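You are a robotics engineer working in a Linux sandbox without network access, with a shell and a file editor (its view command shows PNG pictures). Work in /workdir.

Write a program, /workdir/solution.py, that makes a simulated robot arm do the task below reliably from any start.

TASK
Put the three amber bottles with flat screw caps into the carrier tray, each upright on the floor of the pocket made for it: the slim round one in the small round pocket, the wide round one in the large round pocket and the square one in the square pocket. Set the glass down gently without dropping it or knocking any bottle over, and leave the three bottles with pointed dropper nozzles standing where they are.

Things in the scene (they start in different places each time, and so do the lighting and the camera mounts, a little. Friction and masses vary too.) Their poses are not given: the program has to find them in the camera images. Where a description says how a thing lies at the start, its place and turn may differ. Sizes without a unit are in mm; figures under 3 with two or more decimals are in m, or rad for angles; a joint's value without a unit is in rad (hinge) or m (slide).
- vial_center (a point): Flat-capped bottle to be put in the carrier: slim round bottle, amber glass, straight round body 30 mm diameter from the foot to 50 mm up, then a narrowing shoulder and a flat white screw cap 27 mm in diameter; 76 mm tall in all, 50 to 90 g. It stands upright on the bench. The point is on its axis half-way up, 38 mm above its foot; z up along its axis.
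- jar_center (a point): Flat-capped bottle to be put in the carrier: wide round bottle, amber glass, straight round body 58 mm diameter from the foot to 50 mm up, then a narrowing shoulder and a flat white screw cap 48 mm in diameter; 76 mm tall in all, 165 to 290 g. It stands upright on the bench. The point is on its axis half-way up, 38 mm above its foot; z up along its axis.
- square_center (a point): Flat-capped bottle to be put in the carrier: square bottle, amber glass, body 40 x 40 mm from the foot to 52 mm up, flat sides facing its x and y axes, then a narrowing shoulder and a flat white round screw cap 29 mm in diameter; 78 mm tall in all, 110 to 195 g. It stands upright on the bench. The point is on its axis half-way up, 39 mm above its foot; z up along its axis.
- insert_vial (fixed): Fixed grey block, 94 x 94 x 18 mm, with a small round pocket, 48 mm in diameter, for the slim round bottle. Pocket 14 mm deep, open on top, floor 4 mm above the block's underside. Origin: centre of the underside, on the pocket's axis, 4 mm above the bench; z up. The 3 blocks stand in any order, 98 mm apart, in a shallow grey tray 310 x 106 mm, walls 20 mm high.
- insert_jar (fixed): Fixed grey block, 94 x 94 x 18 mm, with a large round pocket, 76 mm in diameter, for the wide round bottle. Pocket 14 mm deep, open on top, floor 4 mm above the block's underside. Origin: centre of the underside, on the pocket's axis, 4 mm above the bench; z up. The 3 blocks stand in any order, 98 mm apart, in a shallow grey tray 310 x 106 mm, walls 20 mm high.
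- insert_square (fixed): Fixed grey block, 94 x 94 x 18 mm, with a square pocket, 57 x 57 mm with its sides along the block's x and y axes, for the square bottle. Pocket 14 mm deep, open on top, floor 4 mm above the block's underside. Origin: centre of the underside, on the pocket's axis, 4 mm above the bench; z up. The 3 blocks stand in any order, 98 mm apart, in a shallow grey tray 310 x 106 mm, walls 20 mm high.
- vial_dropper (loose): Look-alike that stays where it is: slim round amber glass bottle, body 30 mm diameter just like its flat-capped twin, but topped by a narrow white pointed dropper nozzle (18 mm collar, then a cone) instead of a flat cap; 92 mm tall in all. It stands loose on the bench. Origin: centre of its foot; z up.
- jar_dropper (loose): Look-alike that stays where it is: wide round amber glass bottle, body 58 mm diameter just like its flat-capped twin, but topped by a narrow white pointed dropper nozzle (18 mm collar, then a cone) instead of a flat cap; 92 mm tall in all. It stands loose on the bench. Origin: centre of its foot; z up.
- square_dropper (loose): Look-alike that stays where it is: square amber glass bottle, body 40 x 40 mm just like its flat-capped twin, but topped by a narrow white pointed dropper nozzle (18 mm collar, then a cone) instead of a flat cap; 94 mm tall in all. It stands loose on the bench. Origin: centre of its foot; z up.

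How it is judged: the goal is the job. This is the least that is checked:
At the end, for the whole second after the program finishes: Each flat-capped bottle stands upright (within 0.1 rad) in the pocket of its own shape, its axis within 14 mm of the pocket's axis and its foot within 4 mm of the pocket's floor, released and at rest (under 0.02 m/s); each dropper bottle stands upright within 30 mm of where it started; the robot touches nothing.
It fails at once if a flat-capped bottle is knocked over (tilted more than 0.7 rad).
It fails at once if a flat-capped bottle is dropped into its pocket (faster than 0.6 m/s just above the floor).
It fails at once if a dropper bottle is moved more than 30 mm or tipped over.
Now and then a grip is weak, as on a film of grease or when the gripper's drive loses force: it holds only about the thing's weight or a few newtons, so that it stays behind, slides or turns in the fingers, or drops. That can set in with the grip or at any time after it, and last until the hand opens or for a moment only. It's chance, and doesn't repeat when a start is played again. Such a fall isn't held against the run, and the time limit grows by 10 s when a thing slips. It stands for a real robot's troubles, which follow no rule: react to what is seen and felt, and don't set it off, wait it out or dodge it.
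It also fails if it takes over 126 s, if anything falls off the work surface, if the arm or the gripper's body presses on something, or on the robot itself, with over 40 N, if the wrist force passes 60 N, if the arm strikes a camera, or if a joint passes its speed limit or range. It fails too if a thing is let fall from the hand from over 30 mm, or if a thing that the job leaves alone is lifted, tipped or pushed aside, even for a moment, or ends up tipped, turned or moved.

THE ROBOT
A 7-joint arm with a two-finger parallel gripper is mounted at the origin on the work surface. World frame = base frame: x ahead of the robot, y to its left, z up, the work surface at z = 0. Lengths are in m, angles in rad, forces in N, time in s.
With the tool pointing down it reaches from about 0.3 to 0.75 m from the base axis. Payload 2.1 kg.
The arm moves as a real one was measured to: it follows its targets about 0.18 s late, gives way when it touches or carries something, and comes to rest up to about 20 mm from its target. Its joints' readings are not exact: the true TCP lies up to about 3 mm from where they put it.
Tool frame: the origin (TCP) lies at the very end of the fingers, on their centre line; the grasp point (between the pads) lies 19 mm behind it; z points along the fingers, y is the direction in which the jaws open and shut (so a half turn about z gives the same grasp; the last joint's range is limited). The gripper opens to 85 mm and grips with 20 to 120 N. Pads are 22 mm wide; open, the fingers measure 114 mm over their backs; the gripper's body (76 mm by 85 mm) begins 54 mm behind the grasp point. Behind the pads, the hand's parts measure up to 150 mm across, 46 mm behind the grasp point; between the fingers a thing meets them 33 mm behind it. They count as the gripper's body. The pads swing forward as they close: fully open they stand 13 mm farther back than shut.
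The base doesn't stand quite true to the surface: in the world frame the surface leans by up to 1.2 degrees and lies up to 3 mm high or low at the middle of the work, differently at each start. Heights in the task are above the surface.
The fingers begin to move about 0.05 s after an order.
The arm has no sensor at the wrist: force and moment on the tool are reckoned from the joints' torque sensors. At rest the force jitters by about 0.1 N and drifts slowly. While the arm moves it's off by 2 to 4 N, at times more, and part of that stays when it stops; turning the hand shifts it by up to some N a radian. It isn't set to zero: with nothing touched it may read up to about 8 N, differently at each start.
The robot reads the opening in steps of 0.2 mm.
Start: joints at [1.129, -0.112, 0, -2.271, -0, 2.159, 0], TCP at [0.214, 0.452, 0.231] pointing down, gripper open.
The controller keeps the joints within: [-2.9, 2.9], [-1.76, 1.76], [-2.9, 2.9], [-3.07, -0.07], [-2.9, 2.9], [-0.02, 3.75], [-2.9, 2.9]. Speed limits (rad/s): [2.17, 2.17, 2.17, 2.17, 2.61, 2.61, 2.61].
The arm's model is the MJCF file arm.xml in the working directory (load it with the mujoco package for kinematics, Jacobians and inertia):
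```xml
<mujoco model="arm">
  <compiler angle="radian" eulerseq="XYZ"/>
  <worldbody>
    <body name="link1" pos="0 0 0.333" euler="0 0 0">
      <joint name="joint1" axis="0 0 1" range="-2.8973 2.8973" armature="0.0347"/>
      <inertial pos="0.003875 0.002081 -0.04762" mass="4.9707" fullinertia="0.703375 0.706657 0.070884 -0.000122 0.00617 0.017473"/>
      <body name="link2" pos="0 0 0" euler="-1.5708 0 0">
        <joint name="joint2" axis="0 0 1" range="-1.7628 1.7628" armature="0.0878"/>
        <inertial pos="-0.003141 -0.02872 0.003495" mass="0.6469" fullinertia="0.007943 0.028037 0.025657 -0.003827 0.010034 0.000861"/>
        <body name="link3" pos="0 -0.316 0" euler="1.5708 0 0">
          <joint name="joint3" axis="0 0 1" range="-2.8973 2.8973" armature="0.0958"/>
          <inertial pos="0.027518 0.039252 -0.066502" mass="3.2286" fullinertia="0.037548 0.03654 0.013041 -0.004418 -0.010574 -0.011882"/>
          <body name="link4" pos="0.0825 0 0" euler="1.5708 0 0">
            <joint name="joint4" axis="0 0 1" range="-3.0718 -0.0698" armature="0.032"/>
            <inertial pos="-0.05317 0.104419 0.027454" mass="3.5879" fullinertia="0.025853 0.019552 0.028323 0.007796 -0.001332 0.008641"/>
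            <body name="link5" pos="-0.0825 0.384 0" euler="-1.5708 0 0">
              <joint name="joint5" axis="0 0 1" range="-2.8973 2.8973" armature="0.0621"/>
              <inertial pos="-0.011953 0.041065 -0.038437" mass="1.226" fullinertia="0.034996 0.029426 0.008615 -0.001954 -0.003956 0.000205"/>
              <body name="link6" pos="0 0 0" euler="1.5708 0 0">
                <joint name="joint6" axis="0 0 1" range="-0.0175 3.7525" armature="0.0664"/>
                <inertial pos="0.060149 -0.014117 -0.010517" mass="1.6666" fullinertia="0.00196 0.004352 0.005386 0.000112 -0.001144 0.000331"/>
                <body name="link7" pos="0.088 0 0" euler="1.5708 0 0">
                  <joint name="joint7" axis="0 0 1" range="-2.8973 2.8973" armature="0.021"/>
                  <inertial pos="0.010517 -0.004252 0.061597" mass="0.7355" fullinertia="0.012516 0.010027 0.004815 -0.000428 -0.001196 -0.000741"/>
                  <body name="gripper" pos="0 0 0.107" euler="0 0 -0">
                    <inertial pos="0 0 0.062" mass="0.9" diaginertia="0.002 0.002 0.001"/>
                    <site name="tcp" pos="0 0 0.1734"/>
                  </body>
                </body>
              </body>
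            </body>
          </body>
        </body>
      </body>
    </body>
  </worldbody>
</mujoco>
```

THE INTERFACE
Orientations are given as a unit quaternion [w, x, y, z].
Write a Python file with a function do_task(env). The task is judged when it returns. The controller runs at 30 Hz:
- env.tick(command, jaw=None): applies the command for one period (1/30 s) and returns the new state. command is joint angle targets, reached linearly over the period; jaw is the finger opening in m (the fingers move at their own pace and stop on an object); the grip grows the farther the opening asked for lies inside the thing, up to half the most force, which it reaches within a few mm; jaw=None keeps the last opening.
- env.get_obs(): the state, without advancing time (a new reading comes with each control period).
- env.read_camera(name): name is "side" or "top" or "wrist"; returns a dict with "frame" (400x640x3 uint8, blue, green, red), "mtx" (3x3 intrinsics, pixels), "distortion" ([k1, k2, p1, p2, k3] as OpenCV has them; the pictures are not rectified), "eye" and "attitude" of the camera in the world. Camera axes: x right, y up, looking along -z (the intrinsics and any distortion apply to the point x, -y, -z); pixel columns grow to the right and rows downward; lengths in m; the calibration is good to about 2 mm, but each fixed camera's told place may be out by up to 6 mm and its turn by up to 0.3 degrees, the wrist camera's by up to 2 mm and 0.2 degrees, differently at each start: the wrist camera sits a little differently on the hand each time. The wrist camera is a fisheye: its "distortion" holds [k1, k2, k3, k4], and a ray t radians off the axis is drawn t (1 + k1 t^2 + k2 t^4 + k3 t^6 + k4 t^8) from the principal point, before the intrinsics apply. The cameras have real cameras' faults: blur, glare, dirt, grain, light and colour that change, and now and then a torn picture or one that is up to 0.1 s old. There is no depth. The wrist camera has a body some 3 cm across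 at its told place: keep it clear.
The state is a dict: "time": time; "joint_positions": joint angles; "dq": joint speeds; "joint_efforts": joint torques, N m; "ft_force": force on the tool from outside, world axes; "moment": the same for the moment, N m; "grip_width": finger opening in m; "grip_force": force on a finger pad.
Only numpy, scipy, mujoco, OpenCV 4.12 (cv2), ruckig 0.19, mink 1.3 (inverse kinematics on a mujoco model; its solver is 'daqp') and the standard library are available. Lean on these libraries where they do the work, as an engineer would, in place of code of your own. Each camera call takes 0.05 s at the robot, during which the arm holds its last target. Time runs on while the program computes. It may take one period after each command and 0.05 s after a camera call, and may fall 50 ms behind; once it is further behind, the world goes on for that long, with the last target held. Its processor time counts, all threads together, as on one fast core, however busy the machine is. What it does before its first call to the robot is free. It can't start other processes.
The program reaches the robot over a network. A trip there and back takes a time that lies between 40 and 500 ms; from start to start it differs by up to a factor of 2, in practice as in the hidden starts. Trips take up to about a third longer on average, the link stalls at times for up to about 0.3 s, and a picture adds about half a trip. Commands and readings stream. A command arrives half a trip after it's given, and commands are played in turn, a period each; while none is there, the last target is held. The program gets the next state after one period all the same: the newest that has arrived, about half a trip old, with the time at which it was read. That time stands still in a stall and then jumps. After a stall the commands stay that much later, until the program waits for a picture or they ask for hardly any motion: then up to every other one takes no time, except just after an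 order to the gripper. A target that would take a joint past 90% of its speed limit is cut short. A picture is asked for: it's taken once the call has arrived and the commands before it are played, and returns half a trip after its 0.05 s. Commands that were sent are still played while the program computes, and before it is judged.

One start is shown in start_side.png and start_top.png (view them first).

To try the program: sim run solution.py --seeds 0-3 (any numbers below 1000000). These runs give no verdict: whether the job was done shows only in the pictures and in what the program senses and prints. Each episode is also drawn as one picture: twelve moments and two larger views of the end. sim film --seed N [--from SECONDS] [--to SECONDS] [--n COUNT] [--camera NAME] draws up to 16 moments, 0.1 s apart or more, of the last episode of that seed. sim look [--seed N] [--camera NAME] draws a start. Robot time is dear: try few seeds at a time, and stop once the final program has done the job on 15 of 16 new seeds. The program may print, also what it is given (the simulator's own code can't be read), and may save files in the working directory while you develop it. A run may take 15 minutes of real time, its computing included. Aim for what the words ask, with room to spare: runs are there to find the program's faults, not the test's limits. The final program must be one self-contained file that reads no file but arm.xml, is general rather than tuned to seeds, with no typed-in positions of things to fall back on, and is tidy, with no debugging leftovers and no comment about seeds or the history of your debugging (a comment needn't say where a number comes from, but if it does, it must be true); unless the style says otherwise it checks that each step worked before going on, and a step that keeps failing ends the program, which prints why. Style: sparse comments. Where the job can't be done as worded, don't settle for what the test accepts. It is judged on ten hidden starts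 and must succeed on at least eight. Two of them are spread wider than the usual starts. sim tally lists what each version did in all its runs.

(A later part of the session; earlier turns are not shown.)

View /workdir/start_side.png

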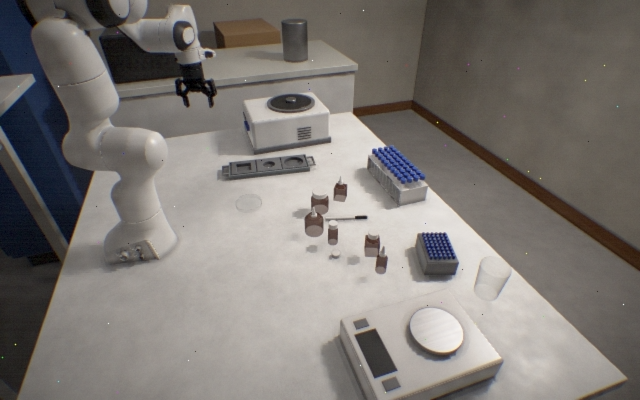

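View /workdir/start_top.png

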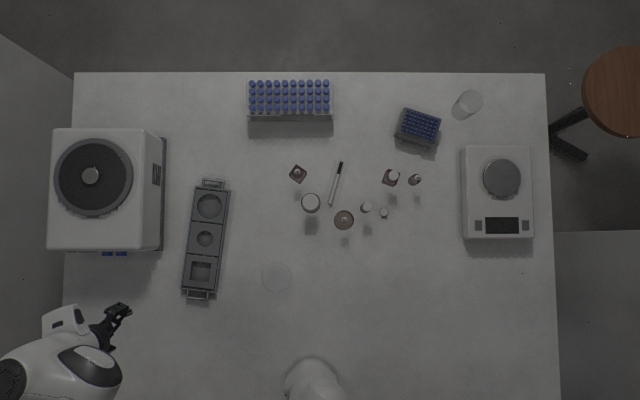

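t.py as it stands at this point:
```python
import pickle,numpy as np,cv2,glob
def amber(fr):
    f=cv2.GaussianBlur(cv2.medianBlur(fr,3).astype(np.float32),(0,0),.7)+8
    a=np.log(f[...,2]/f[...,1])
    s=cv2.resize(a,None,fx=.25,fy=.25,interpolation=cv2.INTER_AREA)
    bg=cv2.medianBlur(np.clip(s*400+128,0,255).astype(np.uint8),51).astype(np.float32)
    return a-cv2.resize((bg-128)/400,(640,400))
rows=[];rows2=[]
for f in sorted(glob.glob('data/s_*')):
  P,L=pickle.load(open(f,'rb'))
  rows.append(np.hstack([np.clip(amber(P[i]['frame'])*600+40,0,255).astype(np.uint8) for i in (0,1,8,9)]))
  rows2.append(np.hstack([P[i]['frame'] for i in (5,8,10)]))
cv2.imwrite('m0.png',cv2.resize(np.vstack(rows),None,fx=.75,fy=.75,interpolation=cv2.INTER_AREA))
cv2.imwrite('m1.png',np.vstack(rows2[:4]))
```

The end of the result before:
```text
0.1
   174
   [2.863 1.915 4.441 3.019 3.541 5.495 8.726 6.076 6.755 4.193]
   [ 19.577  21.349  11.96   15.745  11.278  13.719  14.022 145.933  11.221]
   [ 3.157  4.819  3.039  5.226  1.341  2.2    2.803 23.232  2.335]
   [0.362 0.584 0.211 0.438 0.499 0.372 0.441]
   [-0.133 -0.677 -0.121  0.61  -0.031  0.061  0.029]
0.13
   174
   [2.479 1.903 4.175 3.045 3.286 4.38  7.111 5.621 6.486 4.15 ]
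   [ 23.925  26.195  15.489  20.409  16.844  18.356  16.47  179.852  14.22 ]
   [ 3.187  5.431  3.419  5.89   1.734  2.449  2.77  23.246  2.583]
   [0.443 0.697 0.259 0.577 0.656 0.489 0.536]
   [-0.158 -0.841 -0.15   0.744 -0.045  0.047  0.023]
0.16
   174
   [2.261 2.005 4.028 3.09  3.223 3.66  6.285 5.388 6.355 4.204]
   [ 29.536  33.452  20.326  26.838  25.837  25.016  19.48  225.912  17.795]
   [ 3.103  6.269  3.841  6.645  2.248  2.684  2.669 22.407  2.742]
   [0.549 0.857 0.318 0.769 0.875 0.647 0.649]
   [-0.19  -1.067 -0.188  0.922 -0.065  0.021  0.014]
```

```bash
cd /workdir; cat > p1.py <<'E'
"""Put the three flat-capped amber bottles into their pockets in the carrier tray."""
from collections import deque, namedtuple
from dataclasses import dataclass, replace
from functools import cache
from itertools import permutations, product

import cv2
import mink
import mujoco
import numpy as np
import ruckig
from scipy import ndimage, sparse
from scipy.optimize import least_squares, linear_sum_assignment, minimize
from scipy.sparse.csgraph import dijkstra
from scipy.spatial import Delaunay, cKDTree
from scipy.spatial.transform import Rotation

cv2.setNumThreads(1)

Shape = namedtuple("Shape", "width body height cap pocket mass")
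SHAPES = {
    "vial": Shape(0.030, 0.050, 0.076, 0.027, 0.048, 0.07),
    "jar": Shape(0.058, 0.050, 0.076, 0.048, 0.076, 0.23),
    "square": Shape(0.040, 0.052, 0.078, 0.029, 0.057, 0.15),
}
CAP_HEIGHT = 0.014
TRAY_SIZE = np.array([0.310, 0.106])
BLOCK_SIZE, BLOCK_PITCH, BLOCK_TOP, POCKET_FLOOR = 0.094, 0.098, 0.022, 0.008
UP = np.array([0.0, 0.0, 1.0])


class Failure(Exception):
    pass


# Geometry

def rot(axes, angles):
    return Rotation.from_euler(axes, angles).as_matrix()


def wrap(angle, period=2 * np.pi):
    return (angle + period / 2) % period - period / 2


def bearing(v):
    return np.arctan2(v[1], v[0])


def grid(*axes):
    return np.stack(np.meshgrid(*axes, indexing="ij"), -1)


def outline(width, z, square=False, n=24):
    a = np.arange(n) * 2 * np.pi / n
    xy = np.c_[np.cos(a), np.sin(a)]
    if square:
        xy /= abs(xy).max(1, keepdims=True)
    return np.c_[xy * width / 2, np.full(n, z)]


@cache
def bottle_parts(kind, dropper):
    """Vertices of the convex parts: two of glass, then the white ones."""
    s = SHAPES[kind]
    neck = s.height - CAP_HEIGHT
    body = np.vstack([outline(s.width, z, kind == "square") for z in (0, s.body)])
    profiles = [[(s.width * 0.95, s.body), (0.016 if dropper else s.cap - 0.004, neck)]]
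    if dropper:
        profiles += [[(0.018, neck), (0.018, neck + 0.008)],
                     [(0.012, neck + 0.008), (0.004, s.height + 0.016)]]
    else:
        profiles += [[(s.cap, neck), (s.cap, s.height)]]
    return [body] + [np.vstack([outline(*ring) for ring in p]) for p in profiles]


@dataclass(eq=False)
class Bottle:
    kind: str
    dropper: bool
    foot: np.ndarray
    R: np.ndarray
    match: float = 0.0
    explained: float = 0.0

    @property
    def shape(self):
        return SHAPES[self.kind]

    @property
    def centre(self):
        return self.foot + self.R[:, 2] * self.shape.body / 2

    @property
    def tilt(self):
        return np.arccos(np.clip(self.R[2, 2], -1, 1))

    def parts(self):
        return [p @ self.R.T + self.foot for p in bottle_parts(self.kind, self.dropper)]

    def moved(self, twist):
        R = Rotation.from_rotvec(twist[3:]).as_matrix() @ self.R
        return replace(self, foot=self.centre + twist[:3] - R[:, 2] * self.shape.body / 2, R=R)


@dataclass
class Tray:
    origin: np.ndarray
    yaw: float
    order: tuple = ()
    match: float = 0.0

    def pocket(self, kind):
        along = (self.order.index(kind) - 1) * BLOCK_PITCH
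        return self.origin + rot("z", self.yaw) @ [along, 0, POCKET_FLOOR]

    def points(self):
        top = grid(np.linspace(-0.18, 0.18, 37), np.linspace(-0.053, 0.053, 12), [BLOCK_TOP])
        return top.reshape(-1, 3) @ rot("z", self.yaw).T + self.origin


def pad_setback(opening):
    return 0.013 * (opening / 0.085) ** 2.5


def hand_boxes(opening):
    """Lower and upper corners, in the tool frame, of pads, linkages, body, camera and wrist."""
    h, tip = opening / 2, -pad_setback(opening)
    out = max(h + 0.033, 0.064)
    return np.array([
        [(-0.011, h, tip - 0.040), (0.011, h + 0.014, tip)],
        [(-0.011, -h - 0.014, tip - 0.040), (0.011, -h, tip)],
        [(-0.016, h, -0.065), (0.016, h + 0.026, tip - 0.036)],
        [(-0.016, -h - 0.026, -0.065), (0.016, -h, tip - 0.036)],
        [(-0.020, -out, -0.110), (0.020, out, -0.058)],
        [(-0.038, -0.043, -0.175), (0.038, 0.043, -0.073)],
        [(-0.105, -0.030, -0.175), (-0.038, 0.045, -0.118)],
        [(-0.055, -0.055, -0.300), (0.055, 0.055, -0.170)]])


def corners(box):
    return np.array(list(product(*box.T)))


# Vision

class View:
    """A rectified picture as maps of brightness and colour."""

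    def __init__(self, shot):
        frame = cv2.GaussianBlur(cv2.medianBlur(shot["frame"], 3).astype(np.float32), (0, 0), 0.6)
        blue, green, red = cv2.split(np.log(frame + 8))
        K, D = np.array(shot["mtx"]), np.array(shot["distortion"])
        flat = K + [[0, 0, 80], [0, 0, 40], [0, 0, 0]]
        lens = cv2.fisheye if len(D) == 4 else cv2
        maps = lens.initUndistortRectifyMap(K, D, np.eye(3), flat, (800, 480), cv2.CV_32FC1)
        self.light, self.amber, self.blue, inside = (
            cv2.remap(m, *maps, cv2.INTER_LINEAR)
            for m in (green, self.tint(red - green), self.tint(blue - green), np.ones_like(red)))
        self.valid = (inside > 0.99).astype(np.uint8)
        self.eye = np.array(shot["eye"])
        R = Rotation.from_quat(np.roll(shot["attitude"], -1)).as_matrix() * [1, -1, -1]
        self.P = flat @ R.T

    @staticmethod
    def tint(ratio):
        small = cv2.resize(ratio, None, fx=0.125, fy=0.125, interpolation=cv2.INTER_AREA)
        small = np.pad(np.clip(small * 400 + 128, 0, 255).astype(np.uint8), 20, "reflect")
        ground = (cv2.medianBlur(small, 41)[20:-20, 20:-20].astype(np.float32) - 128) / 400
        return ratio - cv2.resize(ground, ratio.shape[::-1])

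    def project(self, points):
        h = (points - self.eye) @ self.P.T
        return h[..., :2] / np.maximum(h[..., 2:], 0.01)

    def backproject(self, pixels, z):
        rays = np.c_[pixels, np.ones(len(pixels))] @ np.linalg.inv(self.P).T
        return self.eye + rays * (z - self.eye[2]) / rays[:, 2:]

    def sample(self, image, points):
        uv = self.project(points)
        return ndimage.map_coordinates(image, [uv[..., 1], uv[..., 0]], order=1, output=np.float32)

    def hull(self, points):
        return cv2.convexHull(self.project(points).astype(np.float32))[:, 0]

    def blank(self, mask, points, margin):
        polygon = np.round(self.hull(points)).astype(np.int32)
        cv2.fillConvexPoly(mask, polygon, 0)
        cv2.polylines(mask, [polygon], True, 0, 2 * margin)

    def blobs(self, image, level, area):
        mask = cv2.morphologyEx((image > level) * self.valid, cv2.MORPH_OPEN, np.ones((3, 3)))
        found = cv2.findContours(mask, cv2.RETR_EXTERNAL, cv2.CHAIN_APPROX_NONE)[0]
        return [c[:, 0] for c in found if cv2.contourArea(c) >= area]

    def amber_spots(self, area):
        pixels = [(c.min(0) + c.max(0)) / 2 for c in self.blobs(self.amber, 0.1, area)]
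        spots = self.backproject(np.reshape(pixels, (-1, 2)), 0.025)
        return spots[in_workspace(spots)]


def in_workspace(points):
    reach = np.hypot(points[..., 0], points[..., 1])
    return (reach > 0.26) & (reach < 0.85) & (points[..., 0] > 0.15) & (abs(points[..., 1]) < 0.55)


class Patch:
    """The pixels round a bottle in one view, for comparison with its predicted amber shape."""

    def __init__(self, view, bottle, others, margin):
        self.view = view
        scale = 420 / np.linalg.norm(bottle.centre - view.eye)
        uv = view.project(np.vstack(bottle.parts()))
        lo = np.clip(uv.min(0) - margin * scale, 0, [799, 479]).astype(int)
        hi = np.clip(uv.max(0) + margin * scale, 0, [799, 479]).astype(int)
        self.step = max(1, round(scale * 0.0015))
        self.rim = 0.006 * scale
        valid = view.valid.copy()
        for other in others:
            for part in other.parts():
                view.blank(valid, part, 2)
        px = grid(*(np.arange(a, b, self.step) for a, b in zip(lo, hi))).reshape(-1, 2)
        px = px[valid[px[:, 1], px[:, 0]] > 0]
        amber = view.amber[px[:, 1], px[:, 0]]
        strong = amber[amber > 0.06]
        level = np.clip(np.percentile(strong, 35), 0.1, 0.3) if len(strong) > 10 else 0.15
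        self.seen = np.clip(2 * amber / level - 0.5, 0, 1)
        self.pixels = px.T.astype(np.float32)

    def distance(self, part):
        polygon = self.view.hull(part)
        edges = np.roll(polygon, -1, 0) - polygon
        length = np.linalg.norm(edges, axis=1)
        keep = length > 0.05
        normals = edges[keep, ::-1] * np.float32([1, -1]) / length[keep, None]
        return (normals @ self.pixels - (normals * polygon[keep]).sum(1)[:, None]).max(0)

    def render(self, bottle, blur):
        d = [self.distance(part) for part in bottle.parts()]
        glass = np.minimum(d[0], d[1])
        if (self.view.eye - bottle.foot) @ bottle.R[:, 2] > bottle.shape.height - CAP_HEIGHT:
            glass = np.maximum(glass, -np.min(d[2:], 0))
        return np.clip(0.5 - glass / (blur * self.step), 0, 1), np.min(d, 0) < self.rim


def fit_bottle(views, guess, spreads, others=(), blurs=(5, 1.5), margin=0.018):
    """Fit the amber silhouette; each row of spreads is a twist of one standard deviation."""
    patches = [p for v in views if len((p := Patch(v, guess, others, margin)).seen) > 150]
    if not patches:
        return replace(guess, match=0.0, explained=0.0)

    # The unknowns are offset by ten so that the solver's relative step is even.
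    def residual(x, blur):
        b = guess.moved((x - 10) @ spreads)
        return np.concatenate([p.render(b, blur)[0] - p.seen for p in patches] + [x - 10])

    x = np.full(len(spreads), 10.0)
    for blur in blurs:
        x = least_squares(residual, x, args=(blur,), diff_step=1e-3, ftol=3e-3, max_nfev=10).x
    bottle = guess.moved((x - 10) @ spreads)
    drawn, near = map(np.concatenate, zip(*(p.render(bottle, 1.5) for p in patches)))
    seen = np.concatenate([p.seen for p in patches]) * near
    bottle.match = float(drawn @ seen / (drawn @ drawn + seen @ seen - drawn @ seen + 10))
    bottle.explained = float(2 * drawn @ seen - drawn @ drawn)
    return bottle


def standing(kind, height=0.003):
    return np.diag([0.02, 0.02, height, 0, 0, 1])[[0, 1, 2, 5] if kind == "square" else [0, 1, 2]]


def fit_standing(views, kind, dropper, foot, others=(), **options):
    fits = [fit_bottle(views, Bottle(kind, dropper, foot, rot("z", yaw)), standing(kind, 0.001),
                       others, **options)
            for yaw in ((0, np.pi / 4) if kind == "square" else (0,))]
    return max(fits, key=lambda b: b.explained)


def thin_out(items, place, distance):
    kept = []
    for item in items:
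        if all(np.linalg.norm((place(item) - place(k))[:2]) > distance for k in kept):
            kept.append(item)
    return kept


def find_bottles(views):
    """Give each of the six kinds of bottle the place where it fits best."""
    spots = np.vstack([v.amber_spots(120) for v in views]) * [1, 1, 0]
    rough = [fit_standing(views, kind, False, spot, blurs=(5,), margin=0.03)
             for spot in thin_out(spots, np.array, 0.025) for kind in SHAPES]
    rough = sorted((b for b in rough if b.explained > 60), key=lambda b: -b.explained)
    sites = thin_out(rough, lambda b: b.foot, 0.045)
    table = []
    for site in sites:
        others = [s for s in sites if s is not site]
        table.append([fit_standing(views, kind, dropper, site.foot * [1, 1, 0], others, blurs=(3,))
                      for kind in SHAPES for dropper in (False, True)])
    scores = np.reshape([[b.match for b in row] for row in table], (-1, 6))
    found = [table[i][j] for i, j in zip(*linear_sum_assignment(scores, maximize=True))]
    return [fit_bottle(views, b, standing(b.kind), [o for o in found if o is not b], (1.5,))
            for b in found]


def spot_trays(top):
    """Dark tray-sized rectangles in the overhead picture, the likeliest first."""
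    cell = 0.004
    template = np.pad(np.zeros(np.round(TRAY_SIZE / cell).astype(int) | 1, np.float32), 3,
                      constant_values=1)
    a, b = np.array(template.shape) // 2
    axis = np.arange(-0.62, 0.62, cell)
    plane = grid(axis, axis, [0])[:, :, 0]
    found = []
    for yaw in np.radians(np.arange(-90, 90, 4)):
        points = plane @ rot("z", yaw).T + [0.5, 0, BLOCK_TOP]
        score = cv2.matchTemplate(top.sample(top.light, points), template, cv2.TM_CCOEFF_NORMED)
        centres = points[a:-a, b:-b] * [1, 1, 0]
        score *= in_workspace(centres)
        peaks = (score == cv2.dilate(score, np.ones((15, 15)))) & (score > 0.25)
        found += [Tray(c, yaw, match=s) for c, s in zip(centres[peaks], score[peaks])]
    return thin_out(sorted(found, key=lambda t: -t.match), lambda t: t.origin, 0.05)


def edge_score(views, poses, slot, width, square, gap):
    """How much brighter it is just outside an outline on a block than just inside it."""
    rings = np.array([outline(width + 2 * g, BLOCK_TOP, square, 40) for g in (gap, -gap)])
    rings[..., 0] += (slot - 1) * BLOCK_PITCH
    points = rings[:, None] @ rot("z", -poses[:, 3:]) + poses[:, None, :3]
    total = weight = 0
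    for view in views:
        outer, inner = view.sample(view.light, points)
        valid = view.sample(view.valid, points).min(0) > 0.99
        total += (np.tanh((outer - inner) / 0.25) * valid).sum(1)
        weight += valid.sum(1)
    return total / (weight + 10)


def fit_tray(views, guess):
    def scores(poses, orders, gap):
        @cache
        def pocket(slot, kind):
            return edge_score(views, poses, slot, SHAPES[kind].pocket, kind == "square", gap)

        seams = sum(edge_score(views, poses, slot, BLOCK_SIZE - gap + 0.001, True, gap)
                    for slot in range(3))
        return np.array([(sum(map(pocket, range(3), order)) - seams) / 6 for order in orders])

    orders = list(permutations(SHAPES))
    shifts = np.arange(-0.024, 0.025, 0.004)
    poses = grid(shifts, shifts, [0], np.arange(-0.075, 0.08, 0.025)).reshape(-1, 4)
    poses += [*guess.origin, guess.yaw]
    table = scores(poses, orders, 0.003)
    order, start = np.unravel_index(table.argmax(), table.shape)
    pose = poses[start]
    for gap in (0.0025, 0.0012):
        simplex = pose + np.vstack([np.zeros(4), np.diag([0.002, 0.002, 0.004, 0.015])])
        pose = minimize(lambda p: -scores(p[None], [orders[order]], gap).item(), pose,
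                        method="Nelder-Mead",
                        options=dict(initial_simplex=simplex, xatol=3e-4, fatol=2e-3)).x
        table = scores(pose[None], orders, gap)
        order = table.argmax()
    return Tray(pose[:3], pose[3], orders[order], table.max())


def find_racks(top):
    """Points round the racks of blue tubes and tips."""
    blobs = top.blobs(cv2.GaussianBlur(top.blue, (0, 0), 2), 0.1, 300)
    points = np.vstack([np.empty((0, 3))]
                       + [top.backproject(c[::2], z) for c in blobs for z in (0.02, 0.05, 0.08)])
    return points[in_workspace(points)]
E
cat > t.py <<'E'
from p1 import *
import pickle,glob,time
np.set_printoptions(precision=4,suppress=True,linewidth=200)
M=mujoco.MjModel.from_xml_path('arm.xml');D=mujoco.MjData(M)
def fk(q):
    D.qpos[:]=q;mujoco.mj_kinematics(M,D);return D.site_xpos[0].copy(),D.site_xmat[0].reshape(3,3).copy()
rows=[]
for f in sorted(glob.glob('data/s_*')):
  P,L=pickle.load(open(f,'rb'));t=time.process_time();V=[View(p) for p in P];print(f,time.process_time()-t)
  for v,p in zip(V[4:],P[4:]):
    x,R=fk(p['q'])
    for b in hand_boxes(.085)[:5]:v.blank(v.valid,corners(b)@R.T+x,8)
  t=time.process_time();T=spot_trays(V[0]);print([(t.origin[:2],round(t.yaw,2),round(t.match,2)) for t in T[:2]],time.process_time()-t)
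  t=time.process_time();tr=fit_tray(V[4:6],T[0]);print(tr,time.process_time()-t);print(fit_tray(V[5:6],T[0]))
  print(V[1].amber_spots(15)[:,:2].round(2).tolist(),len(find_racks(V[0])))
  t=time.process_time();B=find_bottles(V[6:10]);print(time.process_time()-t)
  for b in B:print(' ',b.kind,b.dropper,b.foot,round(b.match,2),round(fit_standing(V[6:10],b.kind,not b.dropper,b.foot,[o for o in B if o is not b]).match,2))
  ims=[]
  for v in (V[5],V[8],V[9]):
    im=np.exp(v.light);im=cv2.cvtColor(np.clip(im/np.percentile(im,95)*220*(.6+.4*v.valid)+30*(1-v.valid),0,255).astype(np.uint8),cv2.COLOR_GRAY2BGR)
    for b in B:
      for p in b.parts():cv2.polylines(im,[v.hull(p).round().astype(np.int32)],True,(0,0,255) if b.dropper else (0,255,0))
    for k in SHAPES:cv2.polylines(im,[v.hull(outline(SHAPES[k].pocket,.014,k=='square')@rot('z',tr.yaw).T+tr.pocket(k)).round().astype(np.int32)],True,(0,255,255))
    ims.append(im)
  rows.append(np.hstack(ims))
cv2.imwrite('m.png',np.vstack(rows[:1]+rows[2:3]+rows[4:]))
E
OMP_NUM_THREADS=1 python t.py
```

View /workdir/m.png

```text
data/s_415594.pkl 0.24385715099999994
[(array([0.4038, 0.2425]), np.float64(-0.24), np.float32(0.59)), (array([ 0.8174, -0.0123]), np.float64(1.43), np.float32(0.56))] 0.588804149
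Tray(origin=array([ 0.4246,  0.2191, -0.0009]), yaw=np.float64(-0.3151869698079963), order=('square', 'jar', 'vial'), match=np.float64(0.2447399652984105)) 0.5586498089999998
Tray(origin=array([ 0.4249,  0.2203, -0.0019]), yaw=np.float64(-0.3140173152602993), order=('jar', 'square', 'vial'), match=np.float64(0.2359195134232406))
[[0.48, -0.23], [0.6, -0.22], [0.5, -0.09], [0.59, -0.11], [0.51, 0.08]] 246
10.670839313999998
  square False [ 0.4926  0.0573 -0.0079] 0.94 0.88
  square True [ 0.5928 -0.2271 -0.0014] 0.93 0.88
  vial True [ 0.4788 -0.2351 -0.0049] 0.91 0.88
  jar True [ 0.5882 -0.1247 -0.0036] 0.95 0.65
  jar False [ 0.5003 -0.0986 -0.0051] 0.89 0.49
  vial False [ 0.5445  0.1178 -0.0069] 0.89 0.86
data/s_422449.pkl 0.3390586710000001
[(array([0.4138, 0.2711]), np.float64(-0.17), np.float32(0.62)), (array([0.82 , 0.044]), np.float64(-1.57), np.float32(0.59))] 0.874600340999999
Tray(origin=array([0.4145, 0.2831, 0.    ]), yaw=np.float64(-0.19457349849049355), order=('jar', 'square', 'vial'), match=np.float64(0.7350682142317532)) 0.6759120199999984
Tray(origin=array([0.4144, 0.2836, 0.0002]), yaw=np.float64(-0.19568277281302218), order=('jar', 'square', 'vial'), match=np.float64(0.6696136654579661))
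[[0.56, -0.37], [0.44, -0.31], [0.53, -0.23], [0.42, -0.02], [0.5, -0.0], [0.58, 0.01]] 227
12.140405016000003
  square True [ 0.4377 -0.3168 -0.0047] 0.93 0.9
  square False [ 0.5579 -0.3726 -0.0036] 0.94 0.91
  jar True [ 0.419  -0.0264 -0.0061] 0.93 0.48
  jar False [ 0.5074 -0.0027 -0.0068] 0.83 0.51
  vial False [ 0.5299 -0.2376 -0.0066] 0.91 0.84
  vial True [ 0.5849 -0.0013 -0.0085] 0.92 0.89
data/s_425705.pkl 0.31929485099999866
[(array([ 0.8484, -0.0076]), np.float64(-1.43), np.float32(0.74)), (array([0.5134, 0.2548]), np.float64(0.1), np.float32(0.64))] 0.8353672220000021
Tray(origin=array([0.8413, 0.0084, 0.0012]), yaw=np.float64(-1.5781179771801215), order=('vial', 'jar', 'square'), match=np.float64(0.012485038376215734)) 0.6763717249999992
Tray(origin=array([ 0.8244, -0.0316,  0.    ]), yaw=np.float64(-1.5061699866353502), order=('vial', 'jar', 'square'), match=np.float64(0.0))
[[0.48, -0.5], [0.47, -0.28], [0.57, -0.28], [0.57, -0.17], [0.63, -0.11], [0.6, 0.0], [0.51, 0.08]] 255
14.152851261999999
  jar True [ 0.4604 -0.3006 -0.006 ] 0.96 0.73
  square True [ 0.5676 -0.2996 -0.0085] 0.94 0.89
  vial False [ 0.5149  0.0625 -0.006 ] 0.93 0.87
  jar False [ 0.5684 -0.1836 -0.0058] 0.95 0.75
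  square False [ 0.5935 -0.0182 -0.0067] 0.94 0.84
  vial True [ 0.6321 -0.1287 -0.0064] 0.95 0.89
data/s_430694.pkl 0.2031216249999943
[(array([0.5633, 0.3163]), np.float64(0.1), np.float32(0.72)), (array([0.512 , 0.2984]), np.float64(-0.17), np.float32(0.4))] 0.670934656
Tray(origin=array([ 0.5415,  0.3143, -0.0042]), yaw=np.float64(0.0718288924618122), order=('vial', 'square', 'jar'), match=np.float64(0.5454702149377905)) 0.5175617239999966
Tray(origin=array([ 0.5412,  0.3147, -0.0047]), yaw=np.float64(0.06818281722466533), order=('vial', 'square', 'jar'), match=np.float64(0.5551745417623809))
[[0.47, -0.54], [0.45, -0.26], [0.58, -0.25], [0.77, -0.31], [0.78, -0.25], [0.51, -0.11], [0.64, -0.12], [0.59, -0.0], [0.47, 0.04]] 254
8.851057711000003
  jar True [ 0.4803  0.0354 -0.0035] 0.96 0.65
  square True [ 0.4524 -0.2781  0.0009] 0.92 0.86
  vial False [ 0.584  -0.2502  0.0007] 0.95 0.88
  jar False [ 0.5167 -0.1071 -0.0016] 0.94 0.53
  vial True [ 0.5997 -0.0067 -0.0038] 0.94 0.9
  square False [ 0.6496 -0.1187 -0.0025] 0.97 0.93
data/s_433225.pkl 0.26977104899999915
[(array([0.6513, 0.435 ]), np.float64(-0.03), np.float32(0.52)), (array([0.5539, 0.2912]), np.float64(0.1), np.float32(0.5))] 0.7228044370000006
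Tray(origin=array([0.6678, 0.4167, 0.0106]), yaw=np.float64(0.01044606780569347), order=('square', 'vial', 'jar'), match=np.float64(0.03882866212748047)) 0.8127480950000034
Tray(origin=array([0.6678, 0.4167, 0.0106]), yaw=np.float64(0.01044606780569347), order=('square', 'vial', 'jar'), match=np.float64(0.03882866212748047))
[[0.73, -0.38], [0.59, -0.27], [0.47, -0.09], [0.65, -0.13], [0.58, -0.07], [0.66, 0.05]] 198
7.499460871000004
  jar True [ 0.7224 -0.3927  0.0019] 0.98 0.98
  vial False [ 0.5888 -0.2748  0.0007] 0.95 0.89
  jar False [ 0.4728 -0.1019  0.0002] 0.9 0.46
  square True [ 0.6585  0.0307 -0.0017] 0.99 0.99
  square False [ 0.5816 -0.0864 -0.0008] 0.95 0.84
  vial True [ 0.6503 -0.1451  0.001 ] 0.97 0.96
data/s_435423.pkl 0.2587371540000021
[(array([0.5414, 0.1896]), np.float64(0.03), np.float32(0.74)), (array([ 0.1626, -0.2034]), np.float64(-0.8), np.float32(0.64))] 0.7108156000000037
Tray(origin=array([ 0.5456,  0.1754, -0.0018]), yaw=np.float64(-0.0026074392179327157), order=('square', 'jar', 'vial'), match=np.float64(0.5073043515833239)) 0.5548098909999908
Tray(origin=array([ 0.5452,  0.1757, -0.0025]), yaw=np.float64(-0.0043731148969994565), order=('square', 'jar', 'vial'), match=np.float64(0.5202811220344813))
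[[0.43, -0.31], [0.65, -0.3], [0.5, -0.12], [0.6, -0.13], [0.66, -0.06], [0.45, 0.06]] 240
8.885117527999995
  square True [ 0.4568  0.0526 -0.0048] 0.94 0.86
  jar False [ 0.6567 -0.2948 -0.006 ] 0.97 0.77
  square False [ 0.4249 -0.3134  0.0037] 0.92 0.86
  jar True [ 0.501  -0.1253 -0.0032] 0.95 0.52
  vial True [ 0.6019 -0.1275 -0.0044] 0.96 0.9
  vial False [ 0.6707 -0.06   -0.0039] 0.96 0.96
```

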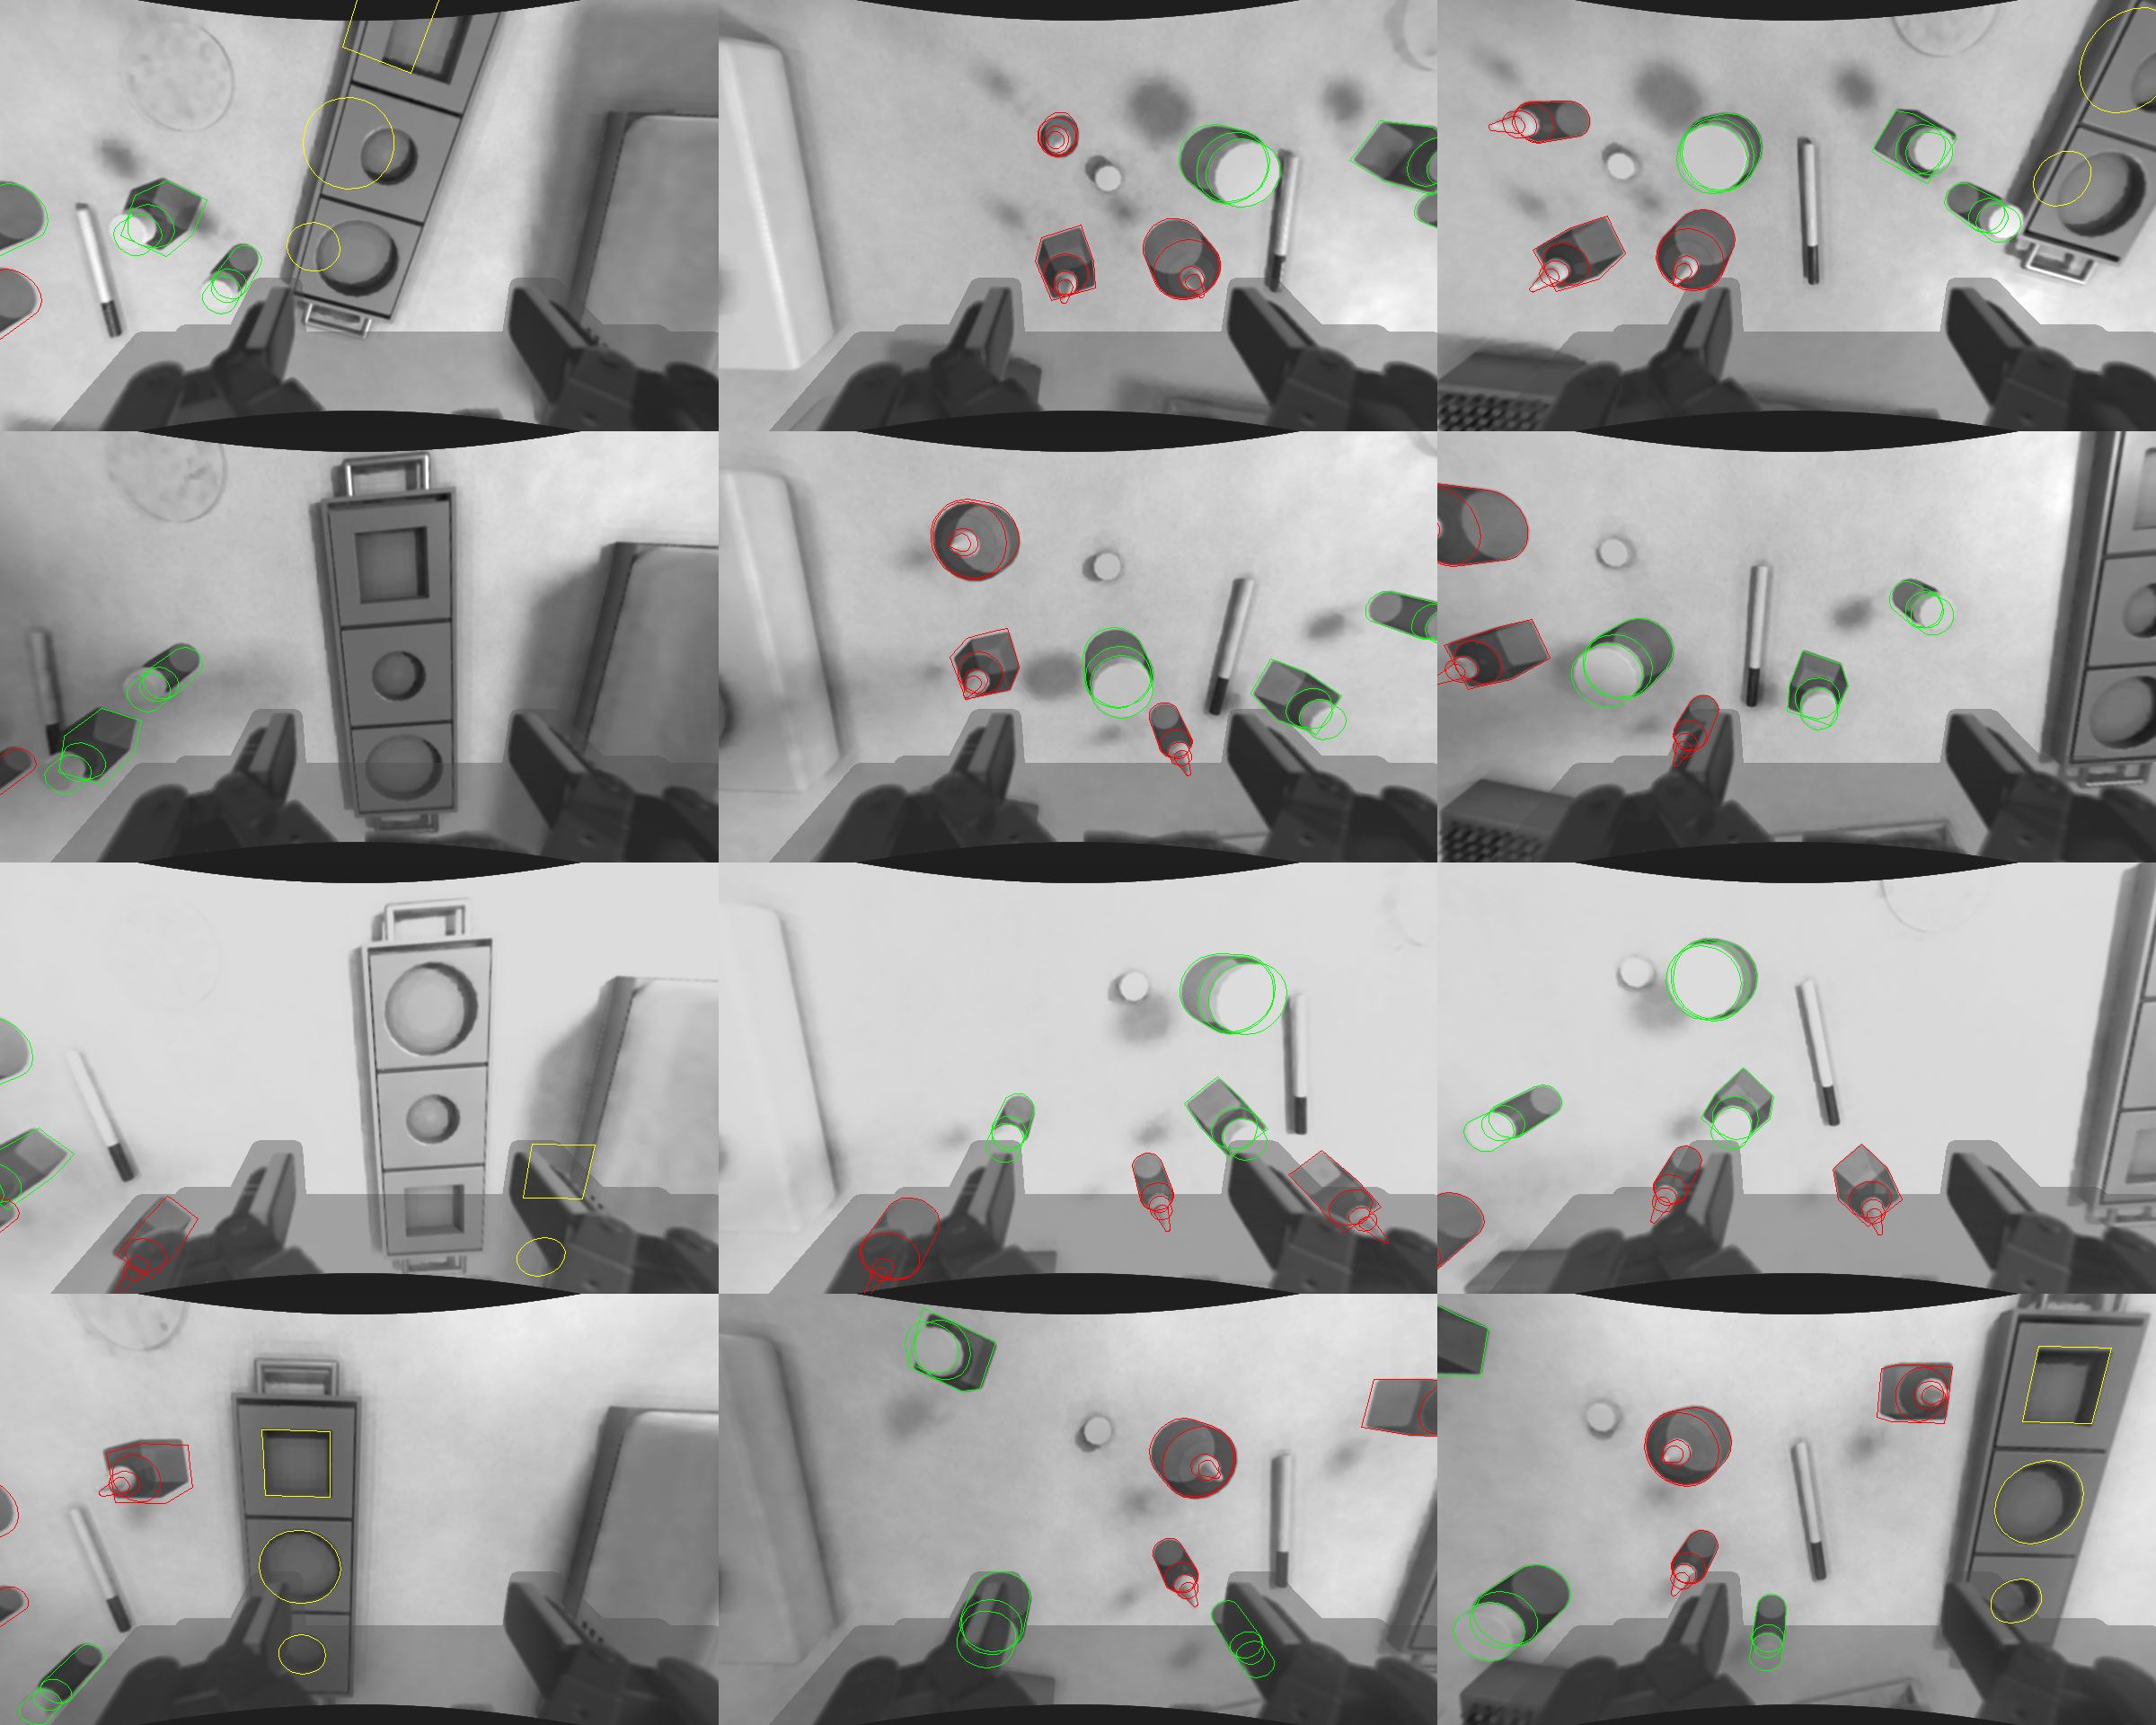

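```bash
cd /workdir; cat > ed.py <<'E'
import re
def sub(f,a,b):
    s=open(f).read();assert s.count(a)==1,(a,s.count(a));open(f,'w').write(s.replace(a,b))
def between(f,a,b,new):
    s=open(f).read();i=s.index(a);j=s.index(b,i+1) if b else len(s);open(f,'w').write(s[:i]+new+s[j:])
E
python - <<'E'
from ed import *
f='p1.py'
between(f,'def spot_trays','def edge_score','''def spot_trays(top):
    """Places in the overhead picture whose edges suit the tray, the likeliest first."""
    cell = 0.003
    plane = grid(np.arange(0.1, 0.9, cell), np.arange(-0.6, 0.6, cell), [0])[:, :, 0]
    slope = np.array(np.gradient(top.sample(top.light, plane + BLOCK_TOP * UP)))
    slope /= np.hypot(*slope) + 0.03

    def response(ring):
        normals = (np.roll(ring, -1, 0) - np.roll(ring, 1, 0))[:, [1, 0]] * [1, -1]
        normals /= np.linalg.norm(normals, axis=1).sum()
        cells = np.round(ring[:, :2] / cell).astype(int)
        half = abs(cells).max(0)
        kernel = np.zeros((*(2 * half + 1), 2), np.float32)
        np.add.at(kernel, tuple((cells + half).T), normals)
        return sum(cv2.filter2D(slope[i], -1, kernel[..., i].copy()) for i in (0, 1))

    pockets = {k: response(outline(s.pocket, 0, n=80)) for k, s in SHAPES.items()}
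    reachable = in_workspace(plane)
    found = []
    for yaw in np.radians(np.arange(-90, 90, 3)):
        R = rot("z", yaw)
        pockets["square"] = response(outline(SHAPES["square"].pocket, 0, True, 80) @ R.T)
        step = np.round(R[:2, 0] * BLOCK_PITCH / cell).astype(int)
        slots = [{k: np.roll(m, step * i, (0, 1)) for k, m in pockets.items()} for i in (1, 0, -1)]
        score = np.max([slots[0][a] + slots[1][b] + slots[2][c]
                        for a, b, c in permutations(SHAPES)], 0)
        score += 2 * response(outline(1, 0, True, 400) * [*TRAY_SIZE, 0] @ R.T)
        best = np.unravel_index((score * reachable).argmax(), score.shape)
        found.append(Tray(plane[best], yaw, match=score[best] / 5))
    return thin_out(sorted(found, key=lambda t: -t.match), lambda t: t.origin, 0.03)


''')
sub(f,'np.arange(-0.024, 0.025, 0.004)','np.arange(-0.02, 0.021, 0.004)')
sub(f,'np.arange(-0.075, 0.08, 0.025)','np.arange(-0.06, 0.061, 0.03)')
between(f,'class Patch','def standing','''class Patch:
    """The pixels round a bottle in one view, for comparison with its predicted amber shape."""

    def __init__(self, view, bottle, hidden, grain):
        self.view = view
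        scale = view.focal / np.linalg.norm(bottle.centre - view.eye)
        self.step = max(1, round(scale * grain))
        self.rim = 0.006 * scale
        uv = view.project(np.vstack(bottle.parts()))
        lo = np.clip(uv.min(0) - 8 * grain * scale, 0, VIEW_SIZE).astype(int)
        hi = np.clip(uv.max(0) + 8 * grain * scale, 0, VIEW_SIZE).astype(int)
        valid = view.valid.copy()
        for part in hidden:
            view.blank(valid, part, 2)
        px = grid(*(np.arange(a, b, self.step) for a, b in zip(lo, hi))).reshape(-1, 2)
        px = px[valid[px[:, 1], px[:, 0]] > 0]
        amber = view.amber[px[:, 1], px[:, 0]]
        strong = amber[amber > 0.06]
        level = np.clip(np.percentile(strong, 35), 0.1, 0.3) if len(strong) > 10 else 0.15
        self.seen = np.clip(2 * amber / level - 0.5, 0, 1)
        self.pixels = np.float32([*px.T, np.ones(len(px))])

    def distance(self, part):
        polygon = self.view.hull(part)
        x, y = polygon.T
        dx, dy = (np.concatenate([polygon[1:], polygon[:1]]) - polygon).T
        lines = np.array([dy, -dx, dx * y - dy * x]) / (np.hypot(dx, dy) + 1e-6)
        return (lines.T @ self.pixels).max(0)

    def render(self, bottle, parts):
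        d = np.array([self.distance(part) for part in parts])
        glass = d[:2].min(0)
        if (self.view.eye - bottle.foot) @ bottle.R[:, 2] > bottle.shape.height - CAP_HEIGHT:
            glass = np.maximum(glass, -d[2:].min(0))
        return (0.5 - glass / (1.5 * self.step)).clip(0, 1), d.min(0) < self.rim


def fit_bottle(views, guess, spreads, others=(), grain=FINE):
    """Fit the amber silhouette; each row of spreads is a twist of one standard deviation."""
    hidden = [part for other in others for part in other.parts()
              if np.linalg.norm(other.foot - guess.foot) < 0.15]
    patches = [p for v in views if len((p := Patch(v, guess, hidden, grain)).seen) > 150]
    if not patches:
        return replace(guess, match=0.0, explained=0.0)
    seen = np.concatenate([p.seen for p in patches])

    @cache
    def render(*x):
        bottle = guess.moved(x @ spreads)
        parts = bottle.parts()
        return np.hstack([p.render(bottle, parts) for p in patches])

    def residual(x):
        return np.concatenate([render(*x)[0] - seen, x])

    steps = 0.3 * grain / np.linalg.norm(spreads * [1, 1, 1, 0.03, 0.03, 0.03], axis=1)
    x = least_squares(residual, np.zeros(len(spreads)), lambda x: approx_fprime(x, residual, steps),
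                      ftol=0.005, max_nfev=12).x
    drawn, near = render(*x)
    shared = drawn @ seen
    union = drawn @ drawn + seen @ (seen * near) - shared
    return replace(guess.moved(x @ spreads), match=shared / (union + 5),
                   explained=(2 * shared - drawn @ drawn) * grain ** 2)


''')
between(f,'def fit_standing','def thin_out','''def fit_standing(views, kind, dropper, foot, others=()):
    fits = [fit_bottle(views, Bottle(kind, dropper, foot, rot("z", yaw)), standing(kind), others,
                       COARSE) for yaw in ((0, np.pi / 4) if kind == "square" else (0,))]
    return max(fits, key=lambda b: b.explained)


''')
between(f,'def find_bottles','def spot_trays','''def find_bottles(views):
    """Give each shape its two places, then tell each pair apart by their tops."""
    spots = thin_out(np.vstack([v.amber_spots(120) for v in views]) * [1, 1, 0], np.array, 0.03)
    table = [[fit_standing(views, kind, dropper, spot) for kind, dropper in
              (("vial", False), ("square", False), ("jar", False), ("jar", True))] for spot in spots]

    def best(fits, kind=None):
        return max((b for b in fits if kind in (None, b.kind)), key=lambda b: b.match)

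    table = thin_out(sorted(table, key=lambda row: -best(row).match), lambda row: best(row).foot, 0.04)
    table = [[best(row, kind) for kind in 2 * list(SHAPES)] for row in table]
    scores = np.reshape([[b.match for b in row] for row in table], (-1, 6))
    rough = [table[i][j] for i, j in zip(*linear_sum_assignment(scores, maximize=True))]
    bottles = []
    for kind in SHAPES:
        twins = [fit_tops(views, b, [o for o in rough if o is not b]) for b in rough if b.kind == kind]
        twins.sort(key=lambda fits: fits[1].explained - fits[0].explained)
        bottles += [fits[i] for i, fits in enumerate(twins)]
    return [b for b in bottles if b.match > 0.55]


def fit_tops(views, bottle, others):
    """The best fits with a flat cap and with a dropper."""
    return [fit_bottle(views, replace(bottle, dropper=dropper), standing(bottle.kind), others)
            for dropper in (False, True)]


''')
sub(f,'import least_squares','import approx_fprime, least_squares')
sub(f,'UP = ','VIEW_SIZE = (800, 480)\nCOARSE, FINE = 0.003, 0.0013\nUP = ')
sub(f,'flat, (800, 480)','flat, VIEW_SIZE')
sub(f,'self.P = flat @ R.T','self.P, self.focal = flat @ R.T, K[0, 0]')
sub('t.py','[:5]','[:4]')
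sub('t.py',"round(fit_standing(V[6:10],b.kind,not b.dropper,b.foot,[o for o in B if o is not b]).match,2)","[round(c.explained*1e6) for c in fit_tops(V[6:10],b,[o for o in B if o is not b])],[round(np.diff([c.explained*1e6 for c in fit_tops([v],b,[o for o in B if o is not b])])[0]) for v in V[6:]]")
E
OMP_NUM_THREADS=1 python t.py
```

```text
data/s_415594.pkl 0.28711121399999995
[(array([0.433, 0.252]), np.float64(-0.21), np.float32(0.52)), (array([ 0.814, -0.015]), np.float64(1.41), np.float32(0.35))] 1.983241064
Tray(origin=array([ 0.4357,  0.2529, -0.0051]), yaw=np.float64(-0.25684840106039053), order=('square', 'vial', 'jar'), match=np.float64(0.7431768333414297)) 0.3923640519999996
Tray(origin=array([ 0.4351,  0.2535, -0.0035]), yaw=np.float64(-0.2581748672441664), order=('square', 'vial', 'jar'), match=np.float64(0.7191299606092049))
[[0.48, -0.23], [0.6, -0.22], [0.5, -0.09], [0.59, -0.11], [0.51, 0.08]] 246
2.593115174
  vial False [ 0.5455  0.1192 -0.0095] 0.87 [7087, 6212] [-239, -107, 0, -304, 0]
  vial True [ 0.4792 -0.2351 -0.0051] 0.92 [8669, 8995] [-26, 134, 166, 97, 10]
  jar False [ 0.5006 -0.0993 -0.0059] 0.92 [9304, 1928] [-2348, -2504, -1144, -1453, -1772]
  jar True [ 0.5895 -0.1253 -0.0051] 0.95 [7770, 10881] [0, 1776, 775, 701, 381]
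  square False [ 0.4923  0.0569 -0.0072] 0.93 [17571, 15876] [-782, -365, -202, -347, 0]
  square True [ 0.5933 -0.2281 -0.0027] 0.93 [16211, 17180] [119, 398, 187, 564, 0]
data/s_422449.pkl 0.2808023199999994
[(array([0.418, 0.288]), np.float64(-0.16), np.float32(0.54)), (array([0.514, 0.468]), np.float64(-0.05), np.float32(0.34))] 1.946202176
Tray(origin=array([0.4146, 0.283 , 0.0002]), yaw=np.float64(-0.19512181545184648), order=('jar', 'square', 'vial'), match=np.float64(0.7297663973289824)) 0.39205930700000025
Tray(origin=array([0.4144, 0.2836, 0.0002]), yaw=np.float64(-0.19552696128981464), order=('jar', 'square', 'vial'), match=np.float64(0.6696208196047962))
[[0.56, -0.37], [0.44, -0.31], [0.53, -0.23], [0.42, -0.02], [0.5, -0.0], [0.58, 0.01]] 227
3.0573120219999996
  vial False [ 0.5301 -0.2374 -0.0067] 0.92 [7327, 6310] [-319, -241, -133, -544, -89]
  vial True [ 0.5848 -0.0024 -0.0064] 0.89 [5035, 4938] [49, 0, 48, 50, 78]
  jar False [ 0.5069 -0.0024 -0.0065] 0.8 [7090, -2841] [-3045, -1101, -3555, -1402, -2557]
  jar True [ 0.4196 -0.0261 -0.0062] 0.94 [14616, 24888] [1087, 3019, 5511, 1285, 3028]
  square False [ 0.5553 -0.3678  0.0023] 0.91 [6542, 6307] [0, 0, -273, 0, 0]
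  square True [ 0.4377 -0.3129  0.0004] 0.91 [15117, 16003] [0, 311, 428, 0, 0]
data/s_425705.pkl 0.29948073199999925
[(array([0.514, 0.27 ]), np.float64(0.1), np.float32(0.51)), (array([0.616, 0.453]), np.float64(0.0), np.float32(0.34))] 1.965791523
Tray(origin=array([ 0.5138,  0.2647, -0.0001]), yaw=np.float64(0.10631625617324127), order=('square', 'vial', 'jar'), match=np.float64(0.5995549417484727)) 0.4271913889999972
Tray(origin=array([0.5132, 0.2656, 0.0012]), yaw=np.float64(0.10621175579928513), order=('square', 'vial', 'jar'), match=np.float64(0.727823600769043))
[[0.48, -0.5], [0.47, -0.28], [0.57, -0.28], [0.57, -0.17], [0.63, -0.11], [0.6, 0.0], [0.51, 0.08]] 255
3.323817503000001
  vial False [ 0.5149  0.0627 -0.0064] 0.93 [8729, 7767] [-312, -215, -257, -133, 0]
  vial True [ 0.6325 -0.1287 -0.0065] 0.92 [5562, 5814] [0, 42, 146, 31, 0]
  jar False [ 0.5693 -0.1837 -0.0079] 0.94 [14199, 6401] [-1233, -1906, -929, -3800, -883]
  jar True [ 0.4607 -0.3    -0.0059] 0.96 [22986, 30384] [1691, 2272, 1513, 2117, 0]
  square False [ 0.5928 -0.0192 -0.0053] 0.93 [10211, 8895] [-467, 45, -619, -217, -384]
  square True [ 0.5666 -0.2976 -0.0052] 0.92 [14078, 14899] [100, 0, 197, 523, 0]
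data/s_430694.pkl 0.23949434999999752
[(array([0.535, 0.318]), np.float64(0.1), np.float32(0.68)), (array([0.532, 0.288]), np.float64(-0.26), np.float32(0.3))] 1.9511299770000008
Tray(origin=array([ 0.5416,  0.3142, -0.004 ]), yaw=np.float64(0.0711427510866084), order=('vial', 'square', 'jar'), match=np.float64(0.5563653695286983)) 0.3727381919999999
Tray(origin=array([ 0.5411,  0.3147, -0.0046]), yaw=np.float64(0.06830542013151991), order=('vial', 'square', 'jar'), match=np.float64(0.6132636133829753))
[[0.47, -0.54], [0.45, -0.26], [0.58, -0.25], [0.77, -0.31], [0.78, -0.25], [0.51, -0.11], [0.64, -0.12], [0.59, -0.0], [0.47, 0.04]] 254
2.1185204550000023
  vial False [ 0.5852 -0.2512 -0.0012] 0.96 [8977, 8143] [-227, -165, -85, -410, -12]
  vial True [ 0.5994 -0.0074 -0.0035] 0.96 [6260, 6438] [84, 0, 139, 56, 115]
  jar False [ 0.5167 -0.108  -0.0019] 0.95 [9963, 3282] [-1846, -2399, -1104, -1345, -1607]
  jar True [ 0.4803  0.0359 -0.0031] 0.97 [18294, 25853] [828, 2357, 3220, 1516, 1144]
  square False [ 0.65   -0.1188 -0.0034] 0.86 [6422, 5739] [0, 0, -576, 0, 0]
  square True [ 0.4525 -0.2759  0.0043] 0.91 [18738, 20167] [181, 157, 462, 522, 0]
data/s_433225.pkl 0.25055843399999844
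[(array([0.526, 0.306]), np.float64(0.1), np.float32(0.43)), (array([0.523, 0.465]), np.float64(0.0), np.float32(0.32))] 1.885988924000003
Tray(origin=array([0.5234, 0.2961, 0.004 ]), yaw=np.float64(0.09820276428577876), order=('jar', 'vial', 'square'), match=np.float64(0.658062167856145)) 0.4088592279999972
Tray(origin=array([0.5228, 0.2965, 0.0042]), yaw=np.float64(0.09735783049689699), order=('jar', 'vial', 'square'), match=np.float64(0.678707497914632))
[[0.73, -0.38], [0.59, -0.27], [0.47, -0.09], [0.65, -0.13], [0.58, -0.07], [0.66, 0.05]] 198
2.055532172999996
  vial False [ 0.5897 -0.275  -0.0004] 0.93 [8608, 7810] [-218, -121, -87, -398, 0]
  vial True [ 0.6506 -0.1453 -0.0008] 0.95 [5223, 5400] [0, 0, 132, 48, 0]
  jar False [ 0.4729 -0.1028 -0.0001] 0.93 [9902, 593] [-3558, -2894, -1328, -1622, -1885]
  jar True [ 0.6988 -0.3652  0.0288] 0.94 [6890, 6867] [0, 0, 0, 0, 0]
  square False [ 0.5819 -0.0865 -0.0011] 0.95 [10362, 9044] [0, -352, -681, -241, -252]
  square True [ 0.6585  0.0307 -0.0025] 0.94 [11678, 12077] [43, 0, 0, 633, 0]
data/s_435423.pkl 0.31118501599999604
[(array([0.538, 0.189]), np.float64(0.0), np.float32(0.7)), (array([0.511, 0.483]), np.float64(-0.21), np.float32(0.35))] 2.235509618000002
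Tray(origin=array([ 0.5462,  0.1752, -0.0035]), yaw=np.float64(-0.0023661469215247267), order=('square', 'jar', 'vial'), match=np.float64(0.6234825862083628)) 0.5424526589999985
Tray(origin=array([ 0.5454,  0.1755, -0.0035]), yaw=np.float64(-0.004089743625310051), order=('square', 'jar', 'vial'), match=np.float64(0.6558286055448078))
[[0.43, -0.31], [0.65, -0.3], [0.5, -0.12], [0.6, -0.13], [0.66, -0.06], [0.45, 0.06]] 240
2.900864119000005
  vial False [ 0.6714 -0.0602 -0.0057] 0.89 [5172, 4819] [0, 0, -2, -219, -87]
  vial True [ 0.6034 -0.1286 -0.0065] 0.95 [5163, 5425] [0, 76, 262, 34, 0]
  jar False [ 0.6552 -0.2938 -0.0031] 0.94 [14751, 10848] [-1484, 0, 0, -2462, 0]
  jar True [ 0.501  -0.1262 -0.003 ] 0.96 [11292, 18788] [2760, 2494, 1237, 1322, 1363]
  square False [ 0.4252 -0.3082  0.0101] 0.89 [11942, 11102] [0, -276, -591, 0, 0]
  square True [ 0.4571  0.0533 -0.004 ] 0.94 [15748, 16451] [223, 447, 0, 398, 0]
```

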